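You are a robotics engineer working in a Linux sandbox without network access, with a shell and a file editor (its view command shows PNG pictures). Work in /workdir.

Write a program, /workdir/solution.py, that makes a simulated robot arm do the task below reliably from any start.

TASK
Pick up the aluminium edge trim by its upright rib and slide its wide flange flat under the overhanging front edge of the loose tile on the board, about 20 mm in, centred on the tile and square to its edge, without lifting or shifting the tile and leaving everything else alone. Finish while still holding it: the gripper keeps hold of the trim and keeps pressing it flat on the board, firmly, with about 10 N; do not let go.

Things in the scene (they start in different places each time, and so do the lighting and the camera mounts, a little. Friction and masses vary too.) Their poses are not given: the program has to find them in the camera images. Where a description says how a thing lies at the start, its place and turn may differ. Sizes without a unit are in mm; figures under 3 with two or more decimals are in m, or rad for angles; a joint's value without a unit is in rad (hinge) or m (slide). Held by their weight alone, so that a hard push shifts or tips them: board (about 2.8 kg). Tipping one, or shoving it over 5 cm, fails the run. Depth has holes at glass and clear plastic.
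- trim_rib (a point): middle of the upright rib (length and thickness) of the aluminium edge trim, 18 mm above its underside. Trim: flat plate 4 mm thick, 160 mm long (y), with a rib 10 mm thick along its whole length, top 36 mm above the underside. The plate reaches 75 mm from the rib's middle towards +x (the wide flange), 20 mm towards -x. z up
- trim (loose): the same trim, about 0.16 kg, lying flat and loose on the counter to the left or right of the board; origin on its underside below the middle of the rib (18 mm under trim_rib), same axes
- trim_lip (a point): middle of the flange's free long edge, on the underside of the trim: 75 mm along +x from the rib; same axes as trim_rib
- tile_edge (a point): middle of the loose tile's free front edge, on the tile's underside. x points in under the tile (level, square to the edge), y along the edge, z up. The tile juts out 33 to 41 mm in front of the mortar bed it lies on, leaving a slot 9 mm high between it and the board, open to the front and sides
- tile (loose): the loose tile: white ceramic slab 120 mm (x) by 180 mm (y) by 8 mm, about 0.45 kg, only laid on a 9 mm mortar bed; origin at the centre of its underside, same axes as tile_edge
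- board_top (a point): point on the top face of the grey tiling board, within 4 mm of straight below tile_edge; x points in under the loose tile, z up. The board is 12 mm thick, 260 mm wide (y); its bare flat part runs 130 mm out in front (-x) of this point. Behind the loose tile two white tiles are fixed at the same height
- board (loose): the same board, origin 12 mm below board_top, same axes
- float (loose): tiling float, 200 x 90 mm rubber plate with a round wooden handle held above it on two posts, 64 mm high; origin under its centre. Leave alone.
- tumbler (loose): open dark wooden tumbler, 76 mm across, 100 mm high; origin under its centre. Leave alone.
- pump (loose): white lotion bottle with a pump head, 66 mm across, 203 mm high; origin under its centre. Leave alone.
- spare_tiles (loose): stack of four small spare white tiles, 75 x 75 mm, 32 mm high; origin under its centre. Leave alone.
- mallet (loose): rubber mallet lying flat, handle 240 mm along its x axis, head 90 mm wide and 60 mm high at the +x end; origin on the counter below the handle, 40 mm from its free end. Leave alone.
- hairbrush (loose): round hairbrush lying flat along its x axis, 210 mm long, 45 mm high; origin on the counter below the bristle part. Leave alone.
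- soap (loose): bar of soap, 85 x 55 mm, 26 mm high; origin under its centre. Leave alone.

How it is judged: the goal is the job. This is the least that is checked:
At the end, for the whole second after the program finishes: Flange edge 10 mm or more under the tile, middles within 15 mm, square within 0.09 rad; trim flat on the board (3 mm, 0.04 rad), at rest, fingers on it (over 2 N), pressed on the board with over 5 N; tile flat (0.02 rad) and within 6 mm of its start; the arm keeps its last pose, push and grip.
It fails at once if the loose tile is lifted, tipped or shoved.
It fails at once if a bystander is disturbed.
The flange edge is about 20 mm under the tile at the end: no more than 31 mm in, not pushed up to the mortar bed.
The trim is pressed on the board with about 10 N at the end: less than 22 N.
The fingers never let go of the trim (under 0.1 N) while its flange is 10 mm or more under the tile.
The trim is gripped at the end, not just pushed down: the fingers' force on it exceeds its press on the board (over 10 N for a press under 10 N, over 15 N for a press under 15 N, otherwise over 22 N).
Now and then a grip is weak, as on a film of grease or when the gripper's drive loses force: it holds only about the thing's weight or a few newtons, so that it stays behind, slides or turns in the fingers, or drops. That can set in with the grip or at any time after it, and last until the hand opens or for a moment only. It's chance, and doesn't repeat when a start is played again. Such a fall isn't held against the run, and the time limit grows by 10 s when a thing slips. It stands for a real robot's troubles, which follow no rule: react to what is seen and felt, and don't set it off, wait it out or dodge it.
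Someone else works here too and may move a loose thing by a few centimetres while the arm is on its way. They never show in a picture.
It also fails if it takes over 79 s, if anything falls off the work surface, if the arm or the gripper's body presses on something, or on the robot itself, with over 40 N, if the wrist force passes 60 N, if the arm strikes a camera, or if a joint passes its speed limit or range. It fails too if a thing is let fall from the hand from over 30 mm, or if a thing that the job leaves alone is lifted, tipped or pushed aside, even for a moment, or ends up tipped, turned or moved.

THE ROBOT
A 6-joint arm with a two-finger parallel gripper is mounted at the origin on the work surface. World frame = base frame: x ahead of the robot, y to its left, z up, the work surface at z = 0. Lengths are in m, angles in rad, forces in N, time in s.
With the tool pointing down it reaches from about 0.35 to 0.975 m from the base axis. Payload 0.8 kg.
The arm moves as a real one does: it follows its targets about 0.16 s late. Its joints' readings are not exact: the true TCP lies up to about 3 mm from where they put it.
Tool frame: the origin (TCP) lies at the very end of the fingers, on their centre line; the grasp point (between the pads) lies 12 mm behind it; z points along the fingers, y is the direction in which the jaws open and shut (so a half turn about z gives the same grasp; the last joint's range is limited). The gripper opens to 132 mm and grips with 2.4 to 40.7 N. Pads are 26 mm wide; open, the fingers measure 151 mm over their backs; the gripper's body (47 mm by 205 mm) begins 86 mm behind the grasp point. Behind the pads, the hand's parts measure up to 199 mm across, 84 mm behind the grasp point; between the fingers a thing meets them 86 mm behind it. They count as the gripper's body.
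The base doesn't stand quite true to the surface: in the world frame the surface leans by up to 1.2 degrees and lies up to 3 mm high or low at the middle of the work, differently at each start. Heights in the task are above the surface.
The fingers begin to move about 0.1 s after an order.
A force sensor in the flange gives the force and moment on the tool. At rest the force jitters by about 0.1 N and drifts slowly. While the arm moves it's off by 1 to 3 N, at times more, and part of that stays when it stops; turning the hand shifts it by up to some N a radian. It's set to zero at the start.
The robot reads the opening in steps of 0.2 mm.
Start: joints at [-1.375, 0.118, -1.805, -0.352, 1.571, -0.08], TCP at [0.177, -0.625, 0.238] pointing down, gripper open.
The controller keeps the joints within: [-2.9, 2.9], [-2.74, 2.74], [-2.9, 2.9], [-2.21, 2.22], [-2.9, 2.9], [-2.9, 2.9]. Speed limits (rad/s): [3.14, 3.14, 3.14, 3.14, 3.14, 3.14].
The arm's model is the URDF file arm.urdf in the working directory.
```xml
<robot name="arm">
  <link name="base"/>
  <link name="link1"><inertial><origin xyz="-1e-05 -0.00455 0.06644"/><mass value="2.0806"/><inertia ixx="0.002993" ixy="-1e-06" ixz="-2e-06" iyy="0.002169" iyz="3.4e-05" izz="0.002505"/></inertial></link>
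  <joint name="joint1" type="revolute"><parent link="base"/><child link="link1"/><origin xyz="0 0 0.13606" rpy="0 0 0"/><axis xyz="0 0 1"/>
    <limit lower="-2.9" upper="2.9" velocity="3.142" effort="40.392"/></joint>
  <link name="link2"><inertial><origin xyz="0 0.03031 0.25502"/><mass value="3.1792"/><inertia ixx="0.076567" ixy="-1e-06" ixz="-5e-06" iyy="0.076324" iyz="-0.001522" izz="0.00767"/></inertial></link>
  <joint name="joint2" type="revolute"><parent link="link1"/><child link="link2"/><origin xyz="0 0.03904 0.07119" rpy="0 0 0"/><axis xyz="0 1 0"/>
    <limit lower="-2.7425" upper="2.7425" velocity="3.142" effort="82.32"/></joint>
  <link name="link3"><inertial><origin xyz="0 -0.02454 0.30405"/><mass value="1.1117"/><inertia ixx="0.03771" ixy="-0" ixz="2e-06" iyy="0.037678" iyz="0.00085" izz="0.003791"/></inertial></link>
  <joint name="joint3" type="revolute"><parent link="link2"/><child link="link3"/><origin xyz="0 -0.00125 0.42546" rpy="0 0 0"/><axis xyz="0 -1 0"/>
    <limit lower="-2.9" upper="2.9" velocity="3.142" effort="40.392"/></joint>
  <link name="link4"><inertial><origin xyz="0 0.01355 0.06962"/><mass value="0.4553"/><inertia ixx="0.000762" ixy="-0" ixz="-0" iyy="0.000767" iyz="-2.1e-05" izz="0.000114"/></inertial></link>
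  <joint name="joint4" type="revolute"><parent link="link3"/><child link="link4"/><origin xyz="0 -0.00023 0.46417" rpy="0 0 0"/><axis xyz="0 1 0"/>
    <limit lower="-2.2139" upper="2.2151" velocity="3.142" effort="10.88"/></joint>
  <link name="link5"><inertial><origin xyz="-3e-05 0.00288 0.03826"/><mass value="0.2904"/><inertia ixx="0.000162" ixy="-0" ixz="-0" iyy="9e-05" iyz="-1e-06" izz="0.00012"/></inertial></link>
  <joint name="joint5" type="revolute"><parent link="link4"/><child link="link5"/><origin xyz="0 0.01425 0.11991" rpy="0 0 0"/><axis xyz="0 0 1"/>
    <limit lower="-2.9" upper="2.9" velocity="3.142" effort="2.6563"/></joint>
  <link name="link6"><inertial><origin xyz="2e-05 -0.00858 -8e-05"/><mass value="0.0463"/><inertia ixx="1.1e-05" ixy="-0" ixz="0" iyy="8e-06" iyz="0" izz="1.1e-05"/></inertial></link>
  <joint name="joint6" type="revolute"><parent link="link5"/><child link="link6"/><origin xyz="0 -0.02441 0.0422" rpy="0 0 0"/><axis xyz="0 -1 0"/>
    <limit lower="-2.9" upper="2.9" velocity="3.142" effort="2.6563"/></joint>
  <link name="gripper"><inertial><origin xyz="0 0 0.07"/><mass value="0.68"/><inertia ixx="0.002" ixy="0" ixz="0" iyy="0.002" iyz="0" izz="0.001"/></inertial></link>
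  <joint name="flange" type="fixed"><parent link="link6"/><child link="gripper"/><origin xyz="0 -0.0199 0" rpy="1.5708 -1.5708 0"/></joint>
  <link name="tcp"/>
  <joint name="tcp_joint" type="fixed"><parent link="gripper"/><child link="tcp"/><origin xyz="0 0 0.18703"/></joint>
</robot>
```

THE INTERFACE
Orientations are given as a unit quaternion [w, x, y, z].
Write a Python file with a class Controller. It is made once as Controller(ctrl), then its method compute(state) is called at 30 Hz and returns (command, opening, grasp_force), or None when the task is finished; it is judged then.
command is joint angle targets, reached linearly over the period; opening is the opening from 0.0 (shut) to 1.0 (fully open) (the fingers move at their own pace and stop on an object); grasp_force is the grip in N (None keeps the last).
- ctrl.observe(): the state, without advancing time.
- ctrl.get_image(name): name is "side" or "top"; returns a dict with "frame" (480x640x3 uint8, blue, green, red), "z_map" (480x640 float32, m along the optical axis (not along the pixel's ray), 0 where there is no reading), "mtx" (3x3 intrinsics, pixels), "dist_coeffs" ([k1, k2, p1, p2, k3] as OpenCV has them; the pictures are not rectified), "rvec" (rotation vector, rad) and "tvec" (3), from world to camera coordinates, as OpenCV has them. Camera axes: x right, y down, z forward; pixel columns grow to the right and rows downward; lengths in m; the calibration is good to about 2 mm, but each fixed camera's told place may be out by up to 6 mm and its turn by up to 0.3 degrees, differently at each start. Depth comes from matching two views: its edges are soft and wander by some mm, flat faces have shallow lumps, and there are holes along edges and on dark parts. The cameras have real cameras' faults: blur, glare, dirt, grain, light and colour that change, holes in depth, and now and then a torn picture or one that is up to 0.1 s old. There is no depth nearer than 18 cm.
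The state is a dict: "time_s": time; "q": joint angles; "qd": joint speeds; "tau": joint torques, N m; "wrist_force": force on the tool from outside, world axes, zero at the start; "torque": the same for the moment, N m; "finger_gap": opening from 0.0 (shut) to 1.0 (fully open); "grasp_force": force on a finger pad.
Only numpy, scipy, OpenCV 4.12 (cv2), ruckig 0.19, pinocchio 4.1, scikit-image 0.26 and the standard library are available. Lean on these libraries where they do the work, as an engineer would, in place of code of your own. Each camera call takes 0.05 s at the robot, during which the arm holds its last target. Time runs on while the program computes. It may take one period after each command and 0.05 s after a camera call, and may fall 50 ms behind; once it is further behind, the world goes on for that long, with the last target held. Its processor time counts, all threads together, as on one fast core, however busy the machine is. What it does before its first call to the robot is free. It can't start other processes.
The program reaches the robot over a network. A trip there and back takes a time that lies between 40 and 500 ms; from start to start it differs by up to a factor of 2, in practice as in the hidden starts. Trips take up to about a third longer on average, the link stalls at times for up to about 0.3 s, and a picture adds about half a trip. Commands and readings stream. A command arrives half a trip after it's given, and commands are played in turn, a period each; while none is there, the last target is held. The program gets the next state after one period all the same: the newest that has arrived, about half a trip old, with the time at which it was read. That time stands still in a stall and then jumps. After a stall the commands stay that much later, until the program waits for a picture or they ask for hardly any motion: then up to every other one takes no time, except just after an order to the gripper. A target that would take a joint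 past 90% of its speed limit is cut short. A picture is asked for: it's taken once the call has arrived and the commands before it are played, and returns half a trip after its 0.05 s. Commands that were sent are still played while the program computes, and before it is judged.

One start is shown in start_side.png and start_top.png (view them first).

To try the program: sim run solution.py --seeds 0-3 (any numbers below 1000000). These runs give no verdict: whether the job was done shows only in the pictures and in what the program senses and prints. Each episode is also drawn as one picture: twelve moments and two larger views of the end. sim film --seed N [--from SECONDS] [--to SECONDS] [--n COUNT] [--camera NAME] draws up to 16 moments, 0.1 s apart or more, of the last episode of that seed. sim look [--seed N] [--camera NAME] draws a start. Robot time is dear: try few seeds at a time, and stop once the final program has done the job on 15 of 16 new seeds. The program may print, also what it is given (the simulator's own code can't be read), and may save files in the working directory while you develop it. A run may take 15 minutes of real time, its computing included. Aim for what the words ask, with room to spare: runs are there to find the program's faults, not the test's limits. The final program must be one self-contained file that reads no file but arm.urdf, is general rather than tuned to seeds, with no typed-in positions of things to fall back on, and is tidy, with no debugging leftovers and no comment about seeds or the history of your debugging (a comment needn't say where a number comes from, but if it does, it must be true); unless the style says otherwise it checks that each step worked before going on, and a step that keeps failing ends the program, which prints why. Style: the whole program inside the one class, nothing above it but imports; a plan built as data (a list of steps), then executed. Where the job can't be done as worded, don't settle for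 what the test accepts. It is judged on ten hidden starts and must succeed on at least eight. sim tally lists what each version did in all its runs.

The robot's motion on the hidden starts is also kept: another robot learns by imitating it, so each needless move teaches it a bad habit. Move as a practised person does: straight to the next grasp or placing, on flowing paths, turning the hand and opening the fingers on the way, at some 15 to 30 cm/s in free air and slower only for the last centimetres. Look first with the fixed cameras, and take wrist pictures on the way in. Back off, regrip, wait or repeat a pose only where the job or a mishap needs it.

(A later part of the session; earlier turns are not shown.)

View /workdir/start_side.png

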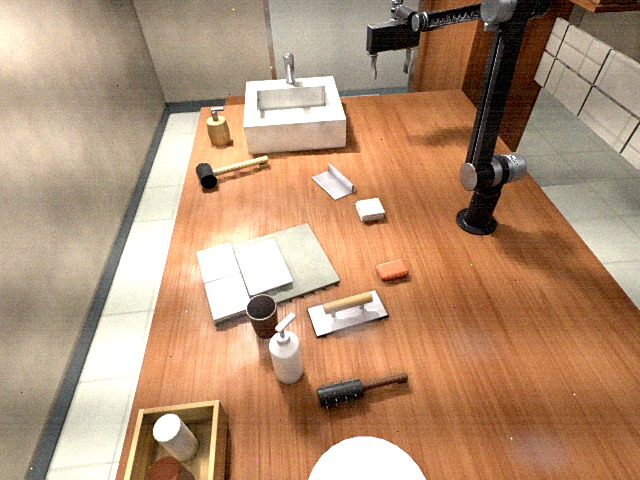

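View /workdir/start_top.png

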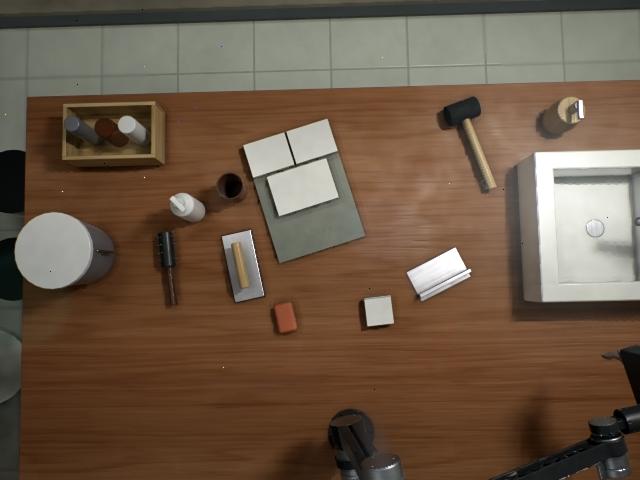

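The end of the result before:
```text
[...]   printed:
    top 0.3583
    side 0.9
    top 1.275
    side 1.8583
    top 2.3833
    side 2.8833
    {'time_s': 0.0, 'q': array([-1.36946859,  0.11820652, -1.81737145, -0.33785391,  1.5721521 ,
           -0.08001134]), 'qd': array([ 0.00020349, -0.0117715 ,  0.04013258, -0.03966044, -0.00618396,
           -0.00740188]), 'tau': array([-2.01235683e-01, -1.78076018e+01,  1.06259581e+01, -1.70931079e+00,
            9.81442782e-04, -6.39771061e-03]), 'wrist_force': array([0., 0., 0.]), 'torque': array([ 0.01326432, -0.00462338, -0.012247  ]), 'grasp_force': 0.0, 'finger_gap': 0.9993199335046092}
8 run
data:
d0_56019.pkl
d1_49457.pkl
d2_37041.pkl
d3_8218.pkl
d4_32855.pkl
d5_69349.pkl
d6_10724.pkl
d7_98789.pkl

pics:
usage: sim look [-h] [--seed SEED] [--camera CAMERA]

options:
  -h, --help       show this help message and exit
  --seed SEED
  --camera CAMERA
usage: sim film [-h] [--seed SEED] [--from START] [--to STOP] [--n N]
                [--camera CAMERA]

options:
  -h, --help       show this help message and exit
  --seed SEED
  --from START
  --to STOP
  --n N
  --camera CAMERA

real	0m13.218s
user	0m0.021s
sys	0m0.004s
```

```bash
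cd /workdir; cat > v1.py <<'E'
import pickle,glob,cv2,numpy as np
np.set_printoptions(precision=4,suppress=True)
D=[pickle.load(open(f,'rb')) for f in sorted(glob.glob('data/d*.pkl'))]
for n in('top','side'):
    ims=[d[n][0]['frame'] for d in D]
    cv2.imwrite(f'pics/{n}.png',np.vstack([np.hstack(ims[i:i+3] + [ims[0]*0]*(3-len(ims[i:i+3]))) for i in (0,3,6)]))
    for d in D[:3]:
        im=d[n][0];R=cv2.Rodrigues(np.array(im['rvec']))[0]
        print(n,im['mtx'].ravel(),im['dist_coeffs'],-R.T@np.ravel(im['tvec']),R[2], im.keys())
E
python3 v1.py; python3 -c "import matplotlib; print(matplotlib.__version__)"
```

View /workdir/pics/top.png

View /workdir/pics/side.png

```text
top [509.1   0.  317.3   0.  509.1 246.6   0.    0.    1. ] [-0.0003  0.      0.      0.      0.    ] [0.4192 0.0682 1.4947] [ 0.0696 -0.0059 -0.9976] dict_keys(['frame', 'z_map', 'mtx', 'dist_coeffs', 'rvec', 'tvec'])
top [509.1   0.  317.3   0.  509.1 246.6   0.    0.    1. ] [-0.0003  0.      0.      0.      0.    ] [0.4078 0.0635 1.4923] [ 0.0609  0.0132 -0.9981] dict_keys(['frame', 'z_map', 'mtx', 'dist_coeffs', 'rvec', 'tvec'])
top [509.1   0.  317.3   0.  509.1 246.6   0.    0.    1. ] [-0.0003  0.      0.      0.      0.    ] [0.4311 0.045  1.4716] [ 0.0606  0.0092 -0.9981] dict_keys(['frame', 'z_map', 'mtx', 'dist_coeffs', 'rvec', 'tvec'])
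side [381.9   0.  325.7   0.  381.9 241.8   0.    0.    1. ] [0. 0. 0. 0. 0.] [0.5976 0.8495 0.9151] [-0.0537 -0.6722 -0.7384] dict_keys(['frame', 'z_map', 'mtx', 'dist_coeffs', 'rvec', 'tvec'])
side [381.9   0.  325.7   0.  381.9 241.8   0.    0.    1. ] [0. 0. 0. 0. 0.] [0.5672 0.8627 0.8726] [-0.0566 -0.7044 -0.7075] dict_keys(['frame', 'z_map', 'mtx', 'dist_coeffs', 'rvec', 'tvec'])
side [381.9   0.  325.7   0.  381.9 241.8   0.    0.    1. ] [0. 0. 0. 0. 0.] [0.6052 0.8341 0.8795] [-0.0762 -0.6795 -0.7297] dict_keys(['frame', 'z_map', 'mtx', 'dist_coeffs', 'rvec', 'tvec'])
Traceback (most recent call last):
  File "<string>", line 1, in <module>
    import matplotlib; print(matplotlib.__version__)
    ^^^^^^^^^^^^^^^^^
ModuleNotFoundError: No module named 'matplotlib'
```

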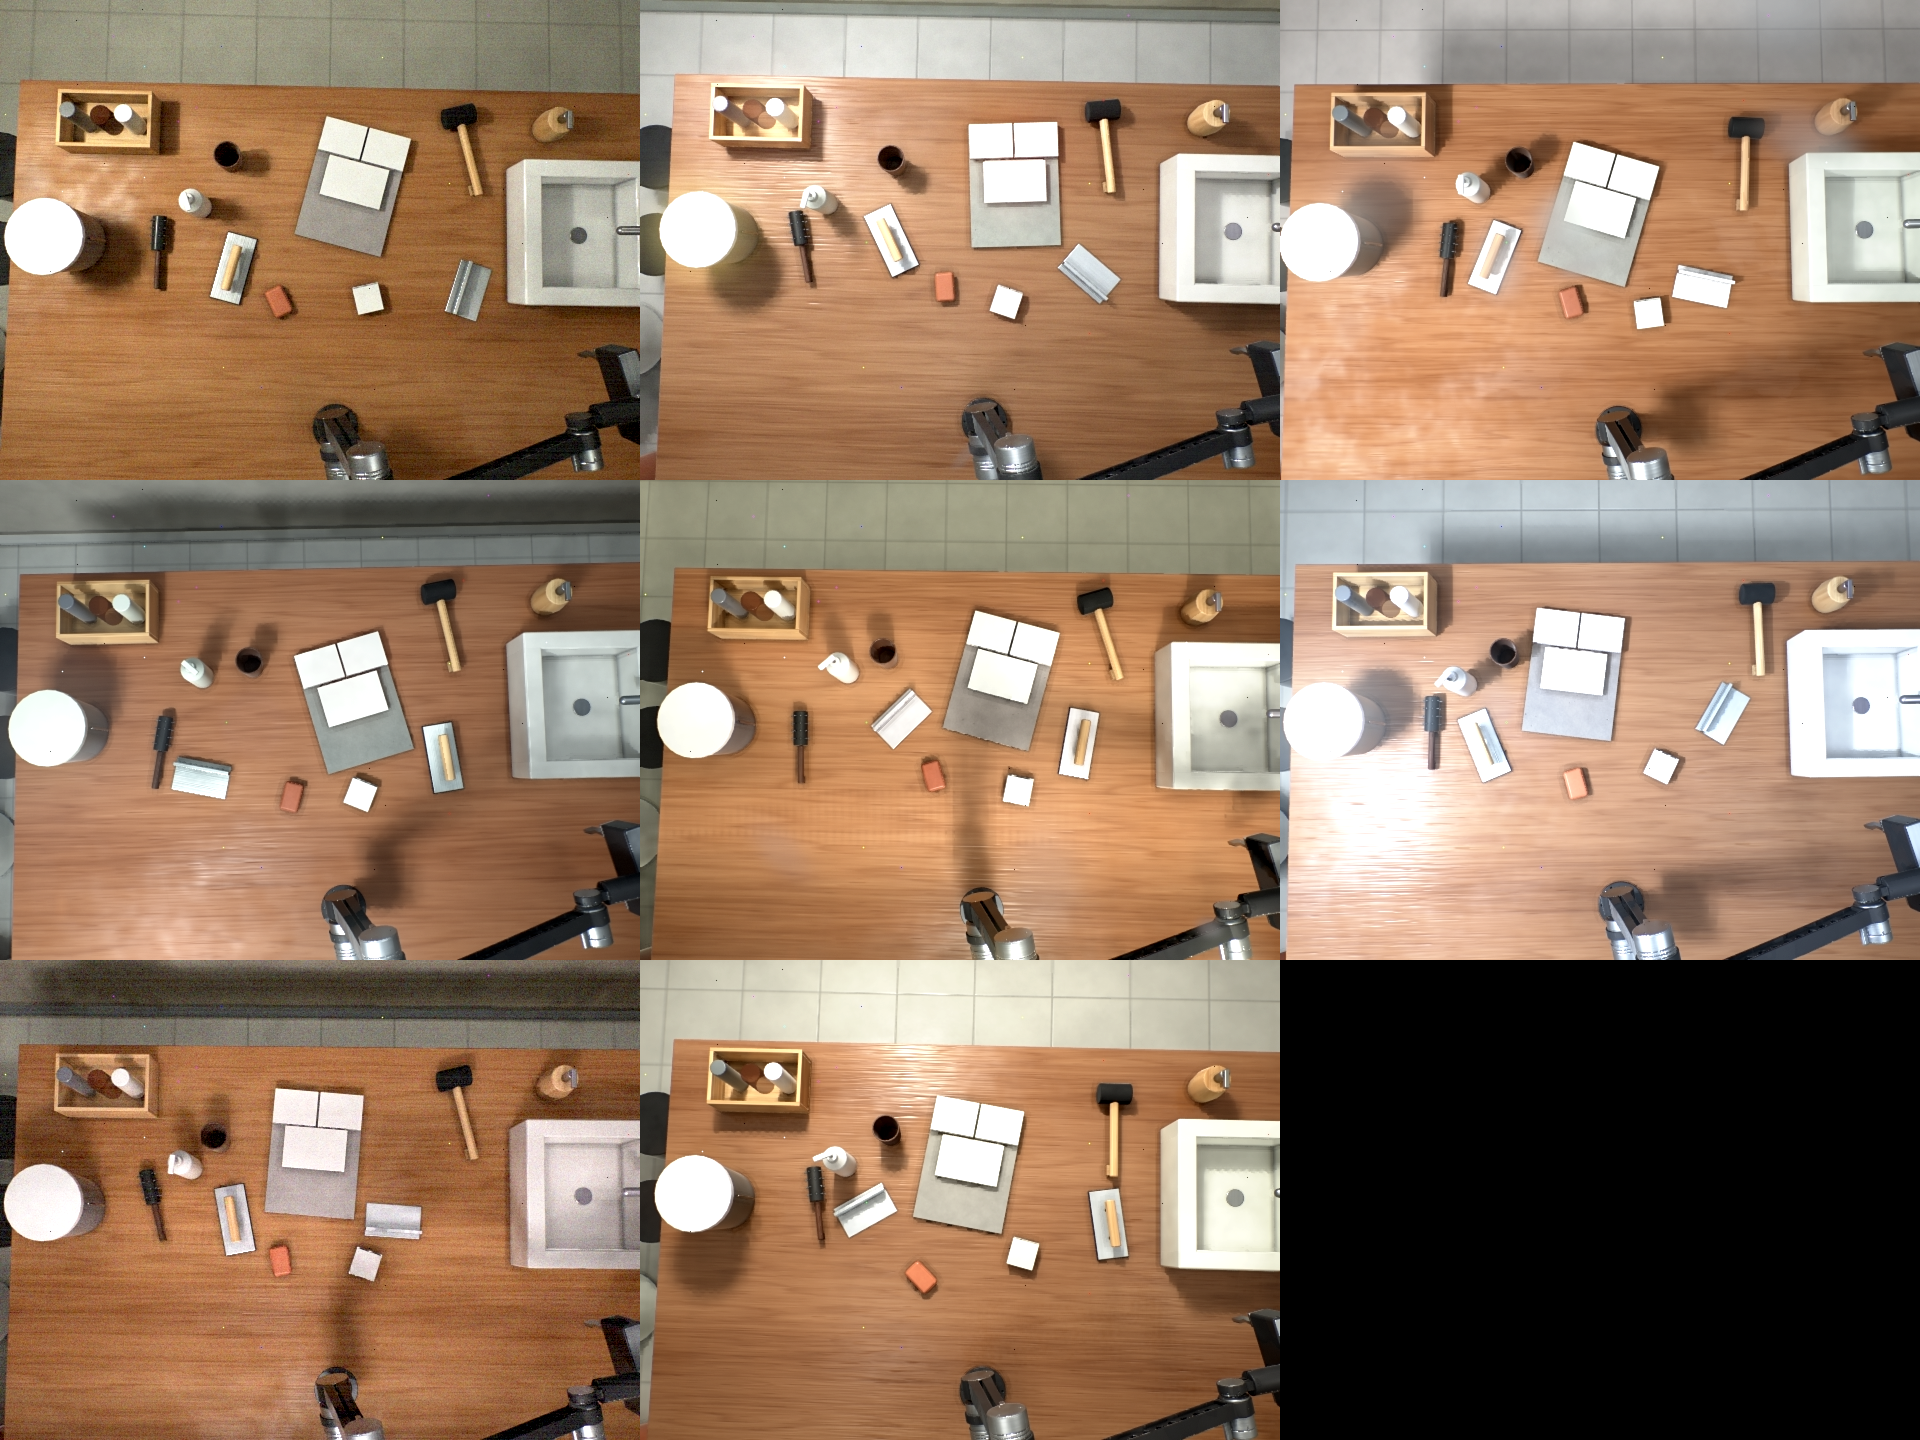

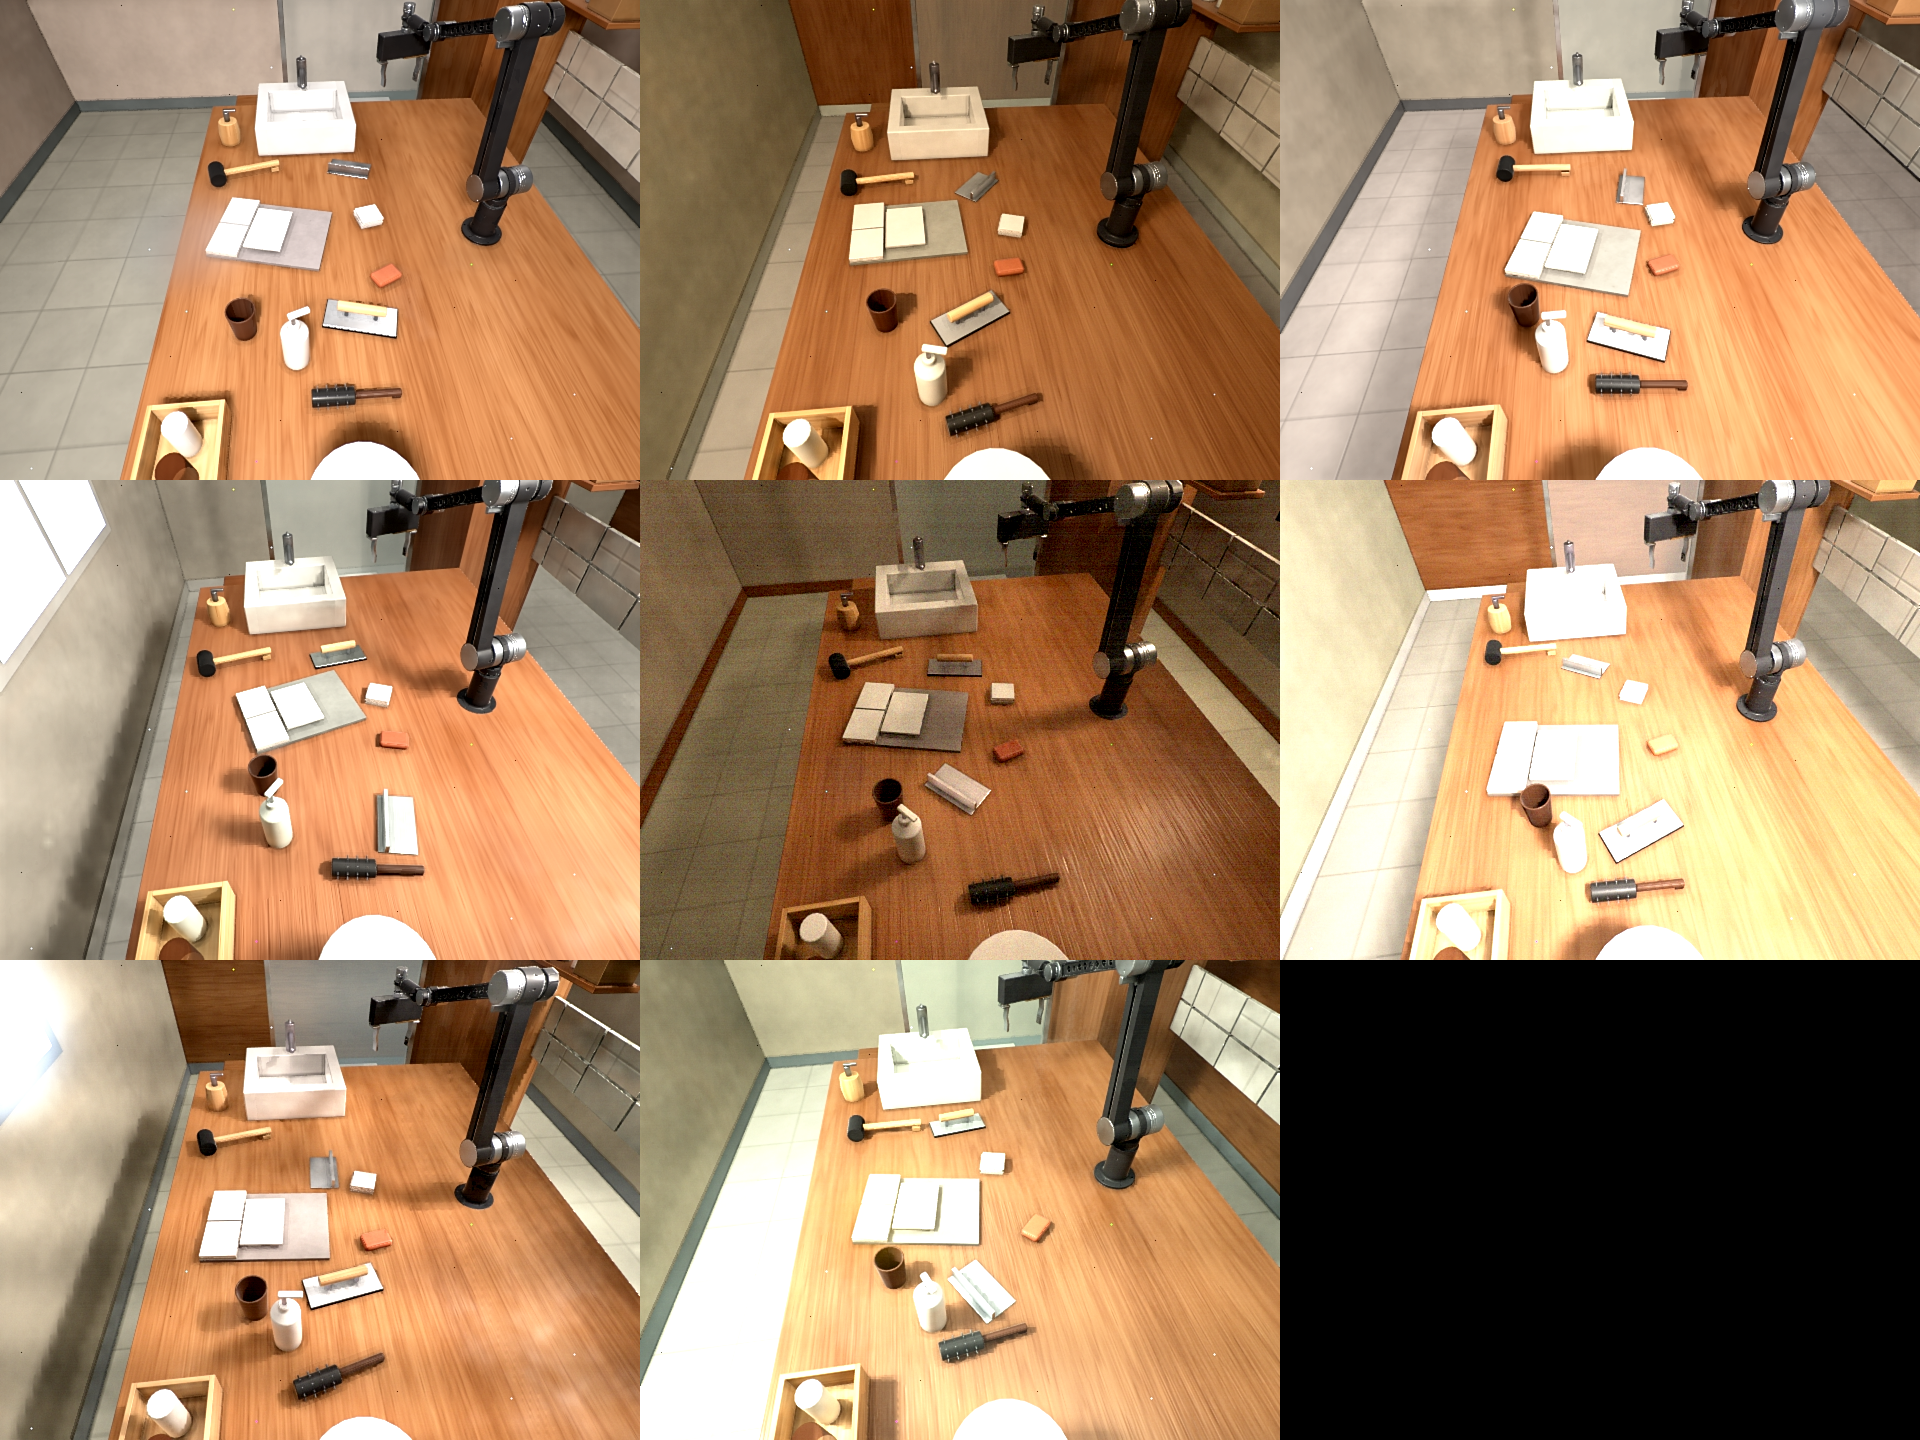

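```bash
cd /workdir; cat > v2.py <<'E'
import pickle,glob,cv2,numpy as np
np.set_printoptions(precision=4,suppress=True)
D=[pickle.load(open(f,'rb')) for f in sorted(glob.glob('data/d*.pkl'))]
def cloud(im):
    R=cv2.Rodrigues(np.array(im['rvec']))[0];K=im['mtx'];z=im['z_map']
    v,u=np.mgrid[:480,:640]
    P=np.dstack([(u-K[0,2])/K[0,0]*z,(v-K[1,2])/K[1,1]*z,z])
    return (P-np.ravel(im['tvec']))@R, z>0
def plane(P,ok):
    m=ok&(P[...,0]>.15)&(P[...,0]<.9)&(abs(P[...,1])<.6)&(abs(P[...,2])<.03)
    p=P[m];A=np.c_[p[:,:2],np.ones(len(p))];k=np.ones(len(p),bool)
    for t in(.01,.006,.004,.004,.004):
        c=np.linalg.lstsq(A[k],p[k,2],rcond=None)[0];r=p[:,2]-A@c;k=abs(r)<t
    return c,r[k].std()
if __name__=='__main__':
  for n in('top','side'):
    o=[]
    for d in D:
        im=d[n][0];P,ok=cloud(im);c,s=plane(P,ok);print(n,c,c@[.55,0,1],s,np.std((d[n][0]['z_map']-d[n][1]['z_map'])[330:380,200:280]))
        h=P[...,2]-P[...,:2]@c[:2]-c[2]
        v=cv2.applyColorMap(np.clip((h+.008)/.05*255,0,255).astype('u1'),cv2.COLORMAP_TURBO);v[~ok]=0
        o.append(cv2.resize(v[100:340,140:520] if n=='top' else v[140:380,140:520],None,fx=1.7,fy=1.7,interpolation=0))
    o.append(o[0]*0)
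    cv2.imwrite(f'pics/{n}.png',np.vstack([np.hstack(o[i:i+3]) for i in (0,3,6)]))
E
python3 v2.py
```

View /workdir/pics/top.png

View /workdir/pics/side.png

```text
top [ 0.0084  0.0146 -0.0016] 0.0030045759179532557 0.002186275791777161 0.12097517
top [ 0.0205  0.0018 -0.0156] -0.004283499120216739 0.002176835617249808 0.097283944
top [-0.0004  0.0127  0.0053] 0.005088978917680766 0.002178903770407907 0.11698114
top [-0.0173  0.003   0.0093] -0.00017026241758448524 0.00219001954800667 0.13768505
top [-0.0115 -0.005   0.0023] -0.003981626859711856 0.0021954506378144296 0.1409365
top [0.0002 0.0186 0.0065] 0.006588163435622759 0.00218783789176783 0.15262213
top [-0.0131 -0.0014  0.0133] 0.006093037227289678 0.0021912908015498784 0.118367575
top [ 0.0142  0.0151 -0.011 ] -0.0031934991687817393 0.002193193766588211 0.12898552
side [ 0.0085  0.0144 -0.0094] -0.00468727332914656 0.002025823182251362 0.08914346
side [ 0.021  -0.     -0.0048] 0.00671983634709871 0.0019472432365080171 0.115778394
side [-0.0057  0.0122  0.0018] -0.0012890073723674155 0.001971933577631564 0.09779516
side [-0.0193 -0.0031  0.0083] -0.0023295463693211674 0.001980798183301725 0.116183355
side [-0.0142 -0.002   0.0046] -0.003195536458298726 0.0019730365823179097 0.15992309
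side [ 0.0013  0.0191 -0.0047] -0.004009474658643087 0.002020374798020697 0.145383
side [-0.011   0.002   0.0124] 0.00641200897510149 0.001983346832881426 0.20075549
side [ 0.0091  0.0156 -0.009 ] -0.004048278142433847 0.0019974456913638607 0.12169616
```

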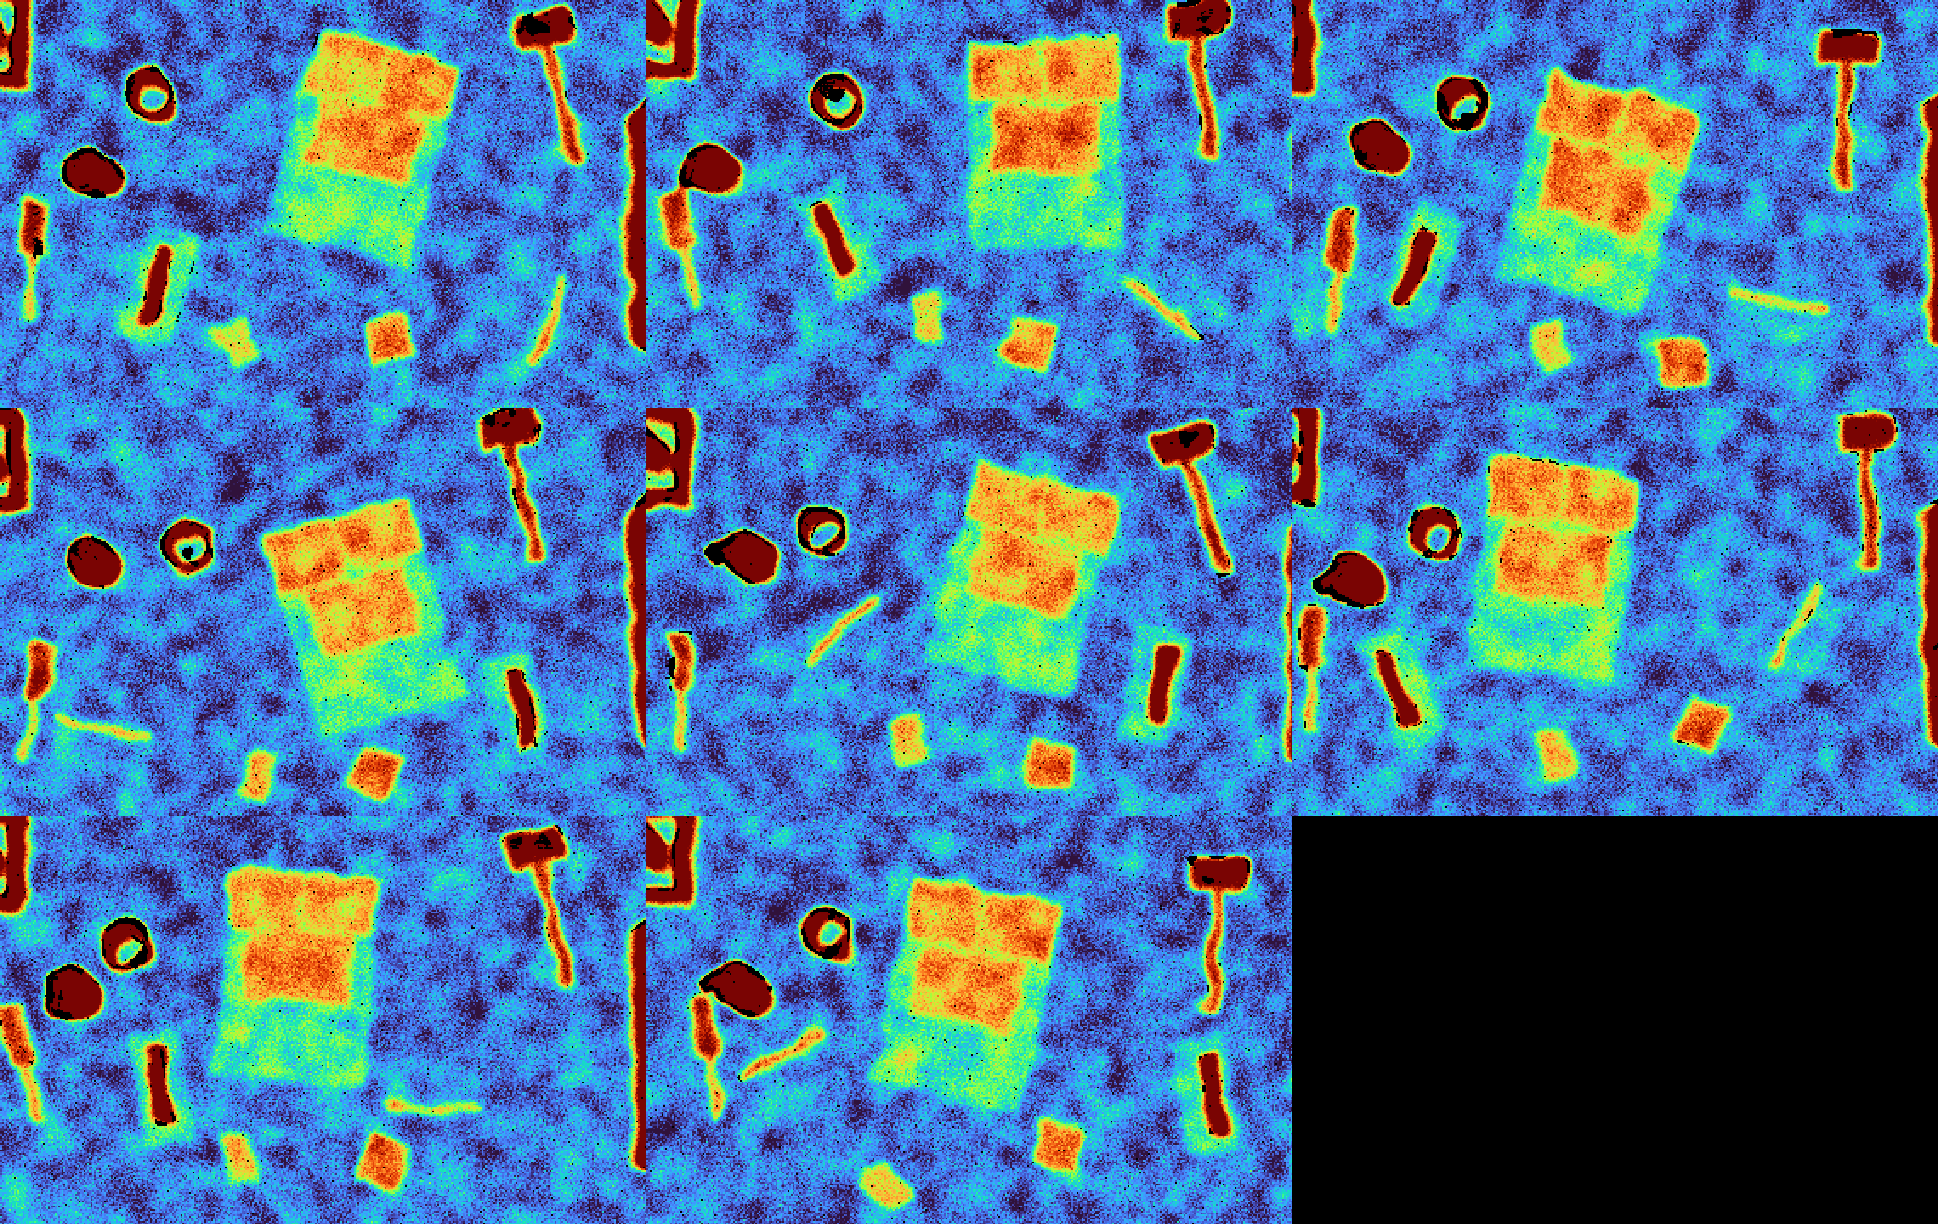

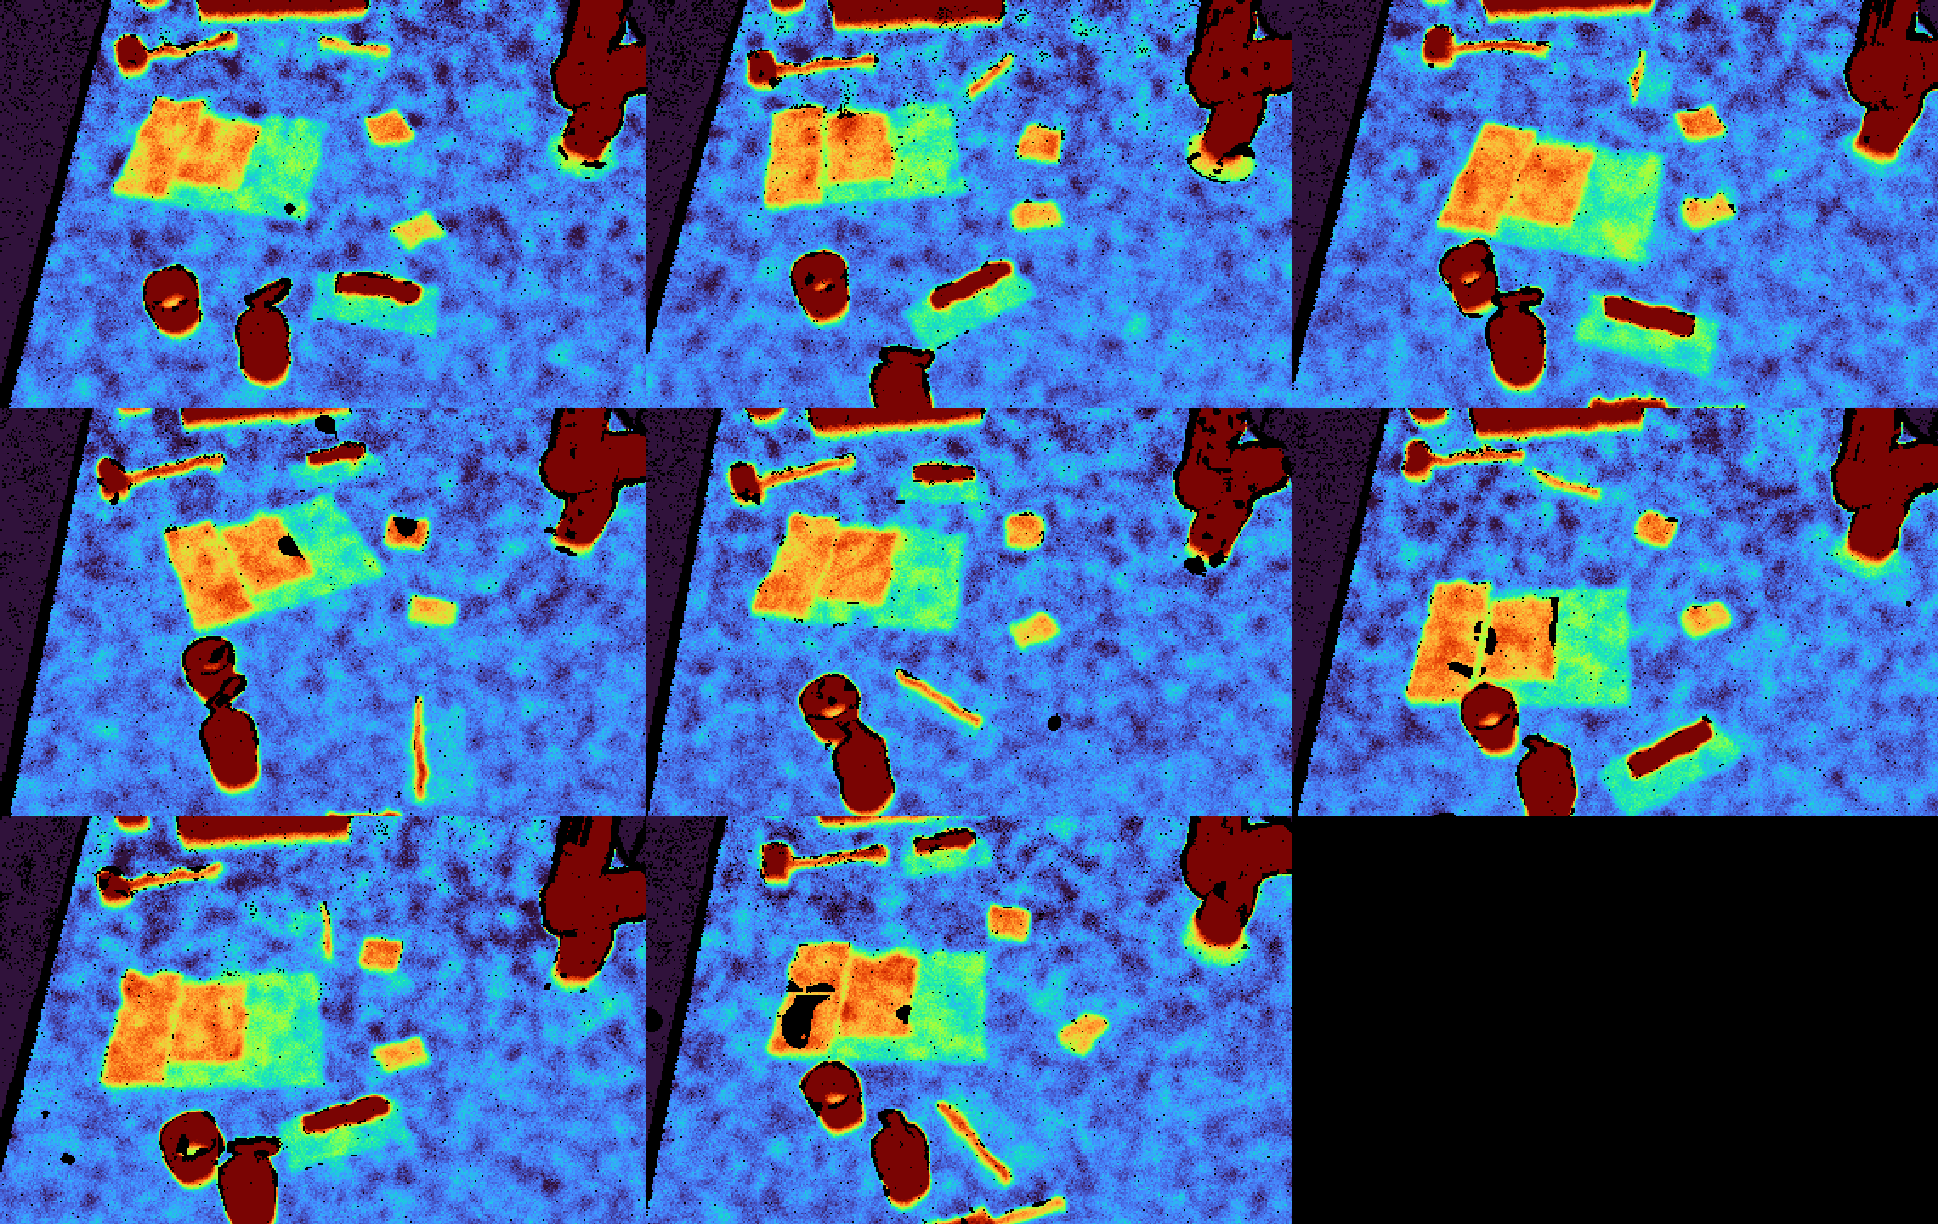

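```bash
cd /workdir; cat > v3.py <<'E'
from v2 import *
c=[(468,290),(450,273),(423,286),(202,298),(262,238),(443,232),(393,261),(225,250)]
b=[(355,183),(375,180),(320,210),(353,218),(362,195),(294,190),(315,188),(330,202)]
def crop(im,c,r=48): return cv2.resize(im[c[1]-r:c[1]+r,c[0]-r:c[0]+r],None,fx=5,fy=5,interpolation=cv2.INTER_CUBIC)
o=[crop(d['top'][0]['frame'],k) for d,k in zip(D,c)]+[crop(d['top'][0]['frame'],k) for d,k in zip(D,b)]
cv2.imwrite('pics/z.png',np.vstack([np.hstack(o[i:i+4]) for i in (0,4,8,12)]))
for i in (0,7):
  for n in('top','side'):
    P,ok=cloud(D[i][n][0])
    m=ok&(P[...,2]>.08)&(P[...,0]>.2)&(P[...,0]<1)&(abs(P[...,1])<1)
    N,L=cv2.connectedComponents(m.astype('u1'))
    for k in range(1,N):
        p=P[L==k]
        if len(p)>30: print(i,n,len(p),np.percentile(p,1,0),np.percentile(p,99,0))
a=D[0]['top'][0]['z_map'];b=D[0]['top'][1]['z_map'];m=(a>0)&(b>0);d=np.where(m,a-b,0)[330:380,100:300];print(d.std(),cv2.blur(d,(7,7)).std())
E
python3 v3.py
```

View /workdir/pics/z.png

```text
0 top 1680 [0.7828 0.5309 0.0804] [0.952  0.7927 0.1774]
0 top 400 [0.8418 0.5665 0.0828] [0.8915 0.6179 0.1597]
0 top 586 [ 0.8409 -0.6463  0.0805] [ 0.9185 -0.5846  0.1404]
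0 top 52 [0.7811 0.3068 0.0802] [0.8095 0.3455 0.0906]
0 top 8066 [ 0.3702 -0.8179  0.0815] [ 0.7658 -0.4945  0.1831]
0 top 507 [0.6084 0.3624 0.0861] [0.6624 0.4356 0.2015]
0 top 5325 [0.4396 0.6606 0.0891] [0.6158 0.8576 0.2091]
0 top 1342 [ 0.2007 -0.6183  0.2906] [ 0.282  -0.5674  0.4281]
0 side 109 [ 0.2001 -0.6209  0.4349] [ 0.2145 -0.5696  0.4981]
0 side 751 [ 0.2018 -0.6146  0.2328] [ 0.2942 -0.5588  0.4212]
0 side 3265 [ 0.3767 -0.8839  0.0809] [ 0.7635 -0.4879  0.2322]
0 side 103 [ 0.8643 -0.6395  0.0801] [ 0.9089 -0.5738  0.1247]
0 side 305 [0.7387 0.275  0.0802] [0.8064 0.3574 0.0971]
0 side 890 [0.6062 0.3811 0.0817] [0.6644 0.4406 0.2031]
0 side 2455 [0.7869 0.5337 0.0806] [0.9505 0.6751 0.1502]
0 side 2798 [0.4467 0.6666 0.1738] [0.6036 0.7235 0.1973]
7 top 1555 [0.7733 0.5289 0.0803] [0.9421 0.7922 0.1752]
7 top 401 [0.8327 0.5626 0.0816] [0.8841 0.6102 0.1562]
7 top 520 [ 0.8463 -0.6386  0.0803] [ 0.9106 -0.5836  0.1358]
7 top 47 [0.7207 0.2928 0.0805] [0.7565 0.3193 0.0913]
7 top 6209 [ 0.3665 -0.7691  0.0822] [ 0.761  -0.5029  0.1247]
7 top 566 [0.5912 0.3826 0.0837] [0.6599 0.4494 0.1956]
7 top 5140 [0.4267 0.6624 0.086 ] [0.6055 0.8431 0.2018]
7 top 946 [ 0.2011 -0.611   0.2501] [ 0.2797 -0.5743  0.4122]
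7 side 828 [ 0.201  -0.623   0.2372] [ 0.2869 -0.5729  0.4177]
7 side 3443 [ 0.3706 -0.8936  0.0808] [ 0.7569 -0.4992  0.2269]
7 side 170 [ 0.8549 -0.7059  0.0811] [ 0.9153 -0.5879  0.1285]
7 side 167 [0.694  0.2407 0.0803] [0.7632 0.2902 0.0965]
7 side 113 [0.6887 0.2855 0.0804] [0.7364 0.3266 0.0955]
7 side 934 [0.5972 0.3912 0.083 ] [0.6574 0.4471 0.2066]
7 side 2437 [0.7802 0.5292 0.0808] [0.9433 0.6542 0.1518]
7 side 3130 [0.4308 0.66   0.1626] [0.5922 0.7266 0.2001]
0.00503426 0.0021523738
```

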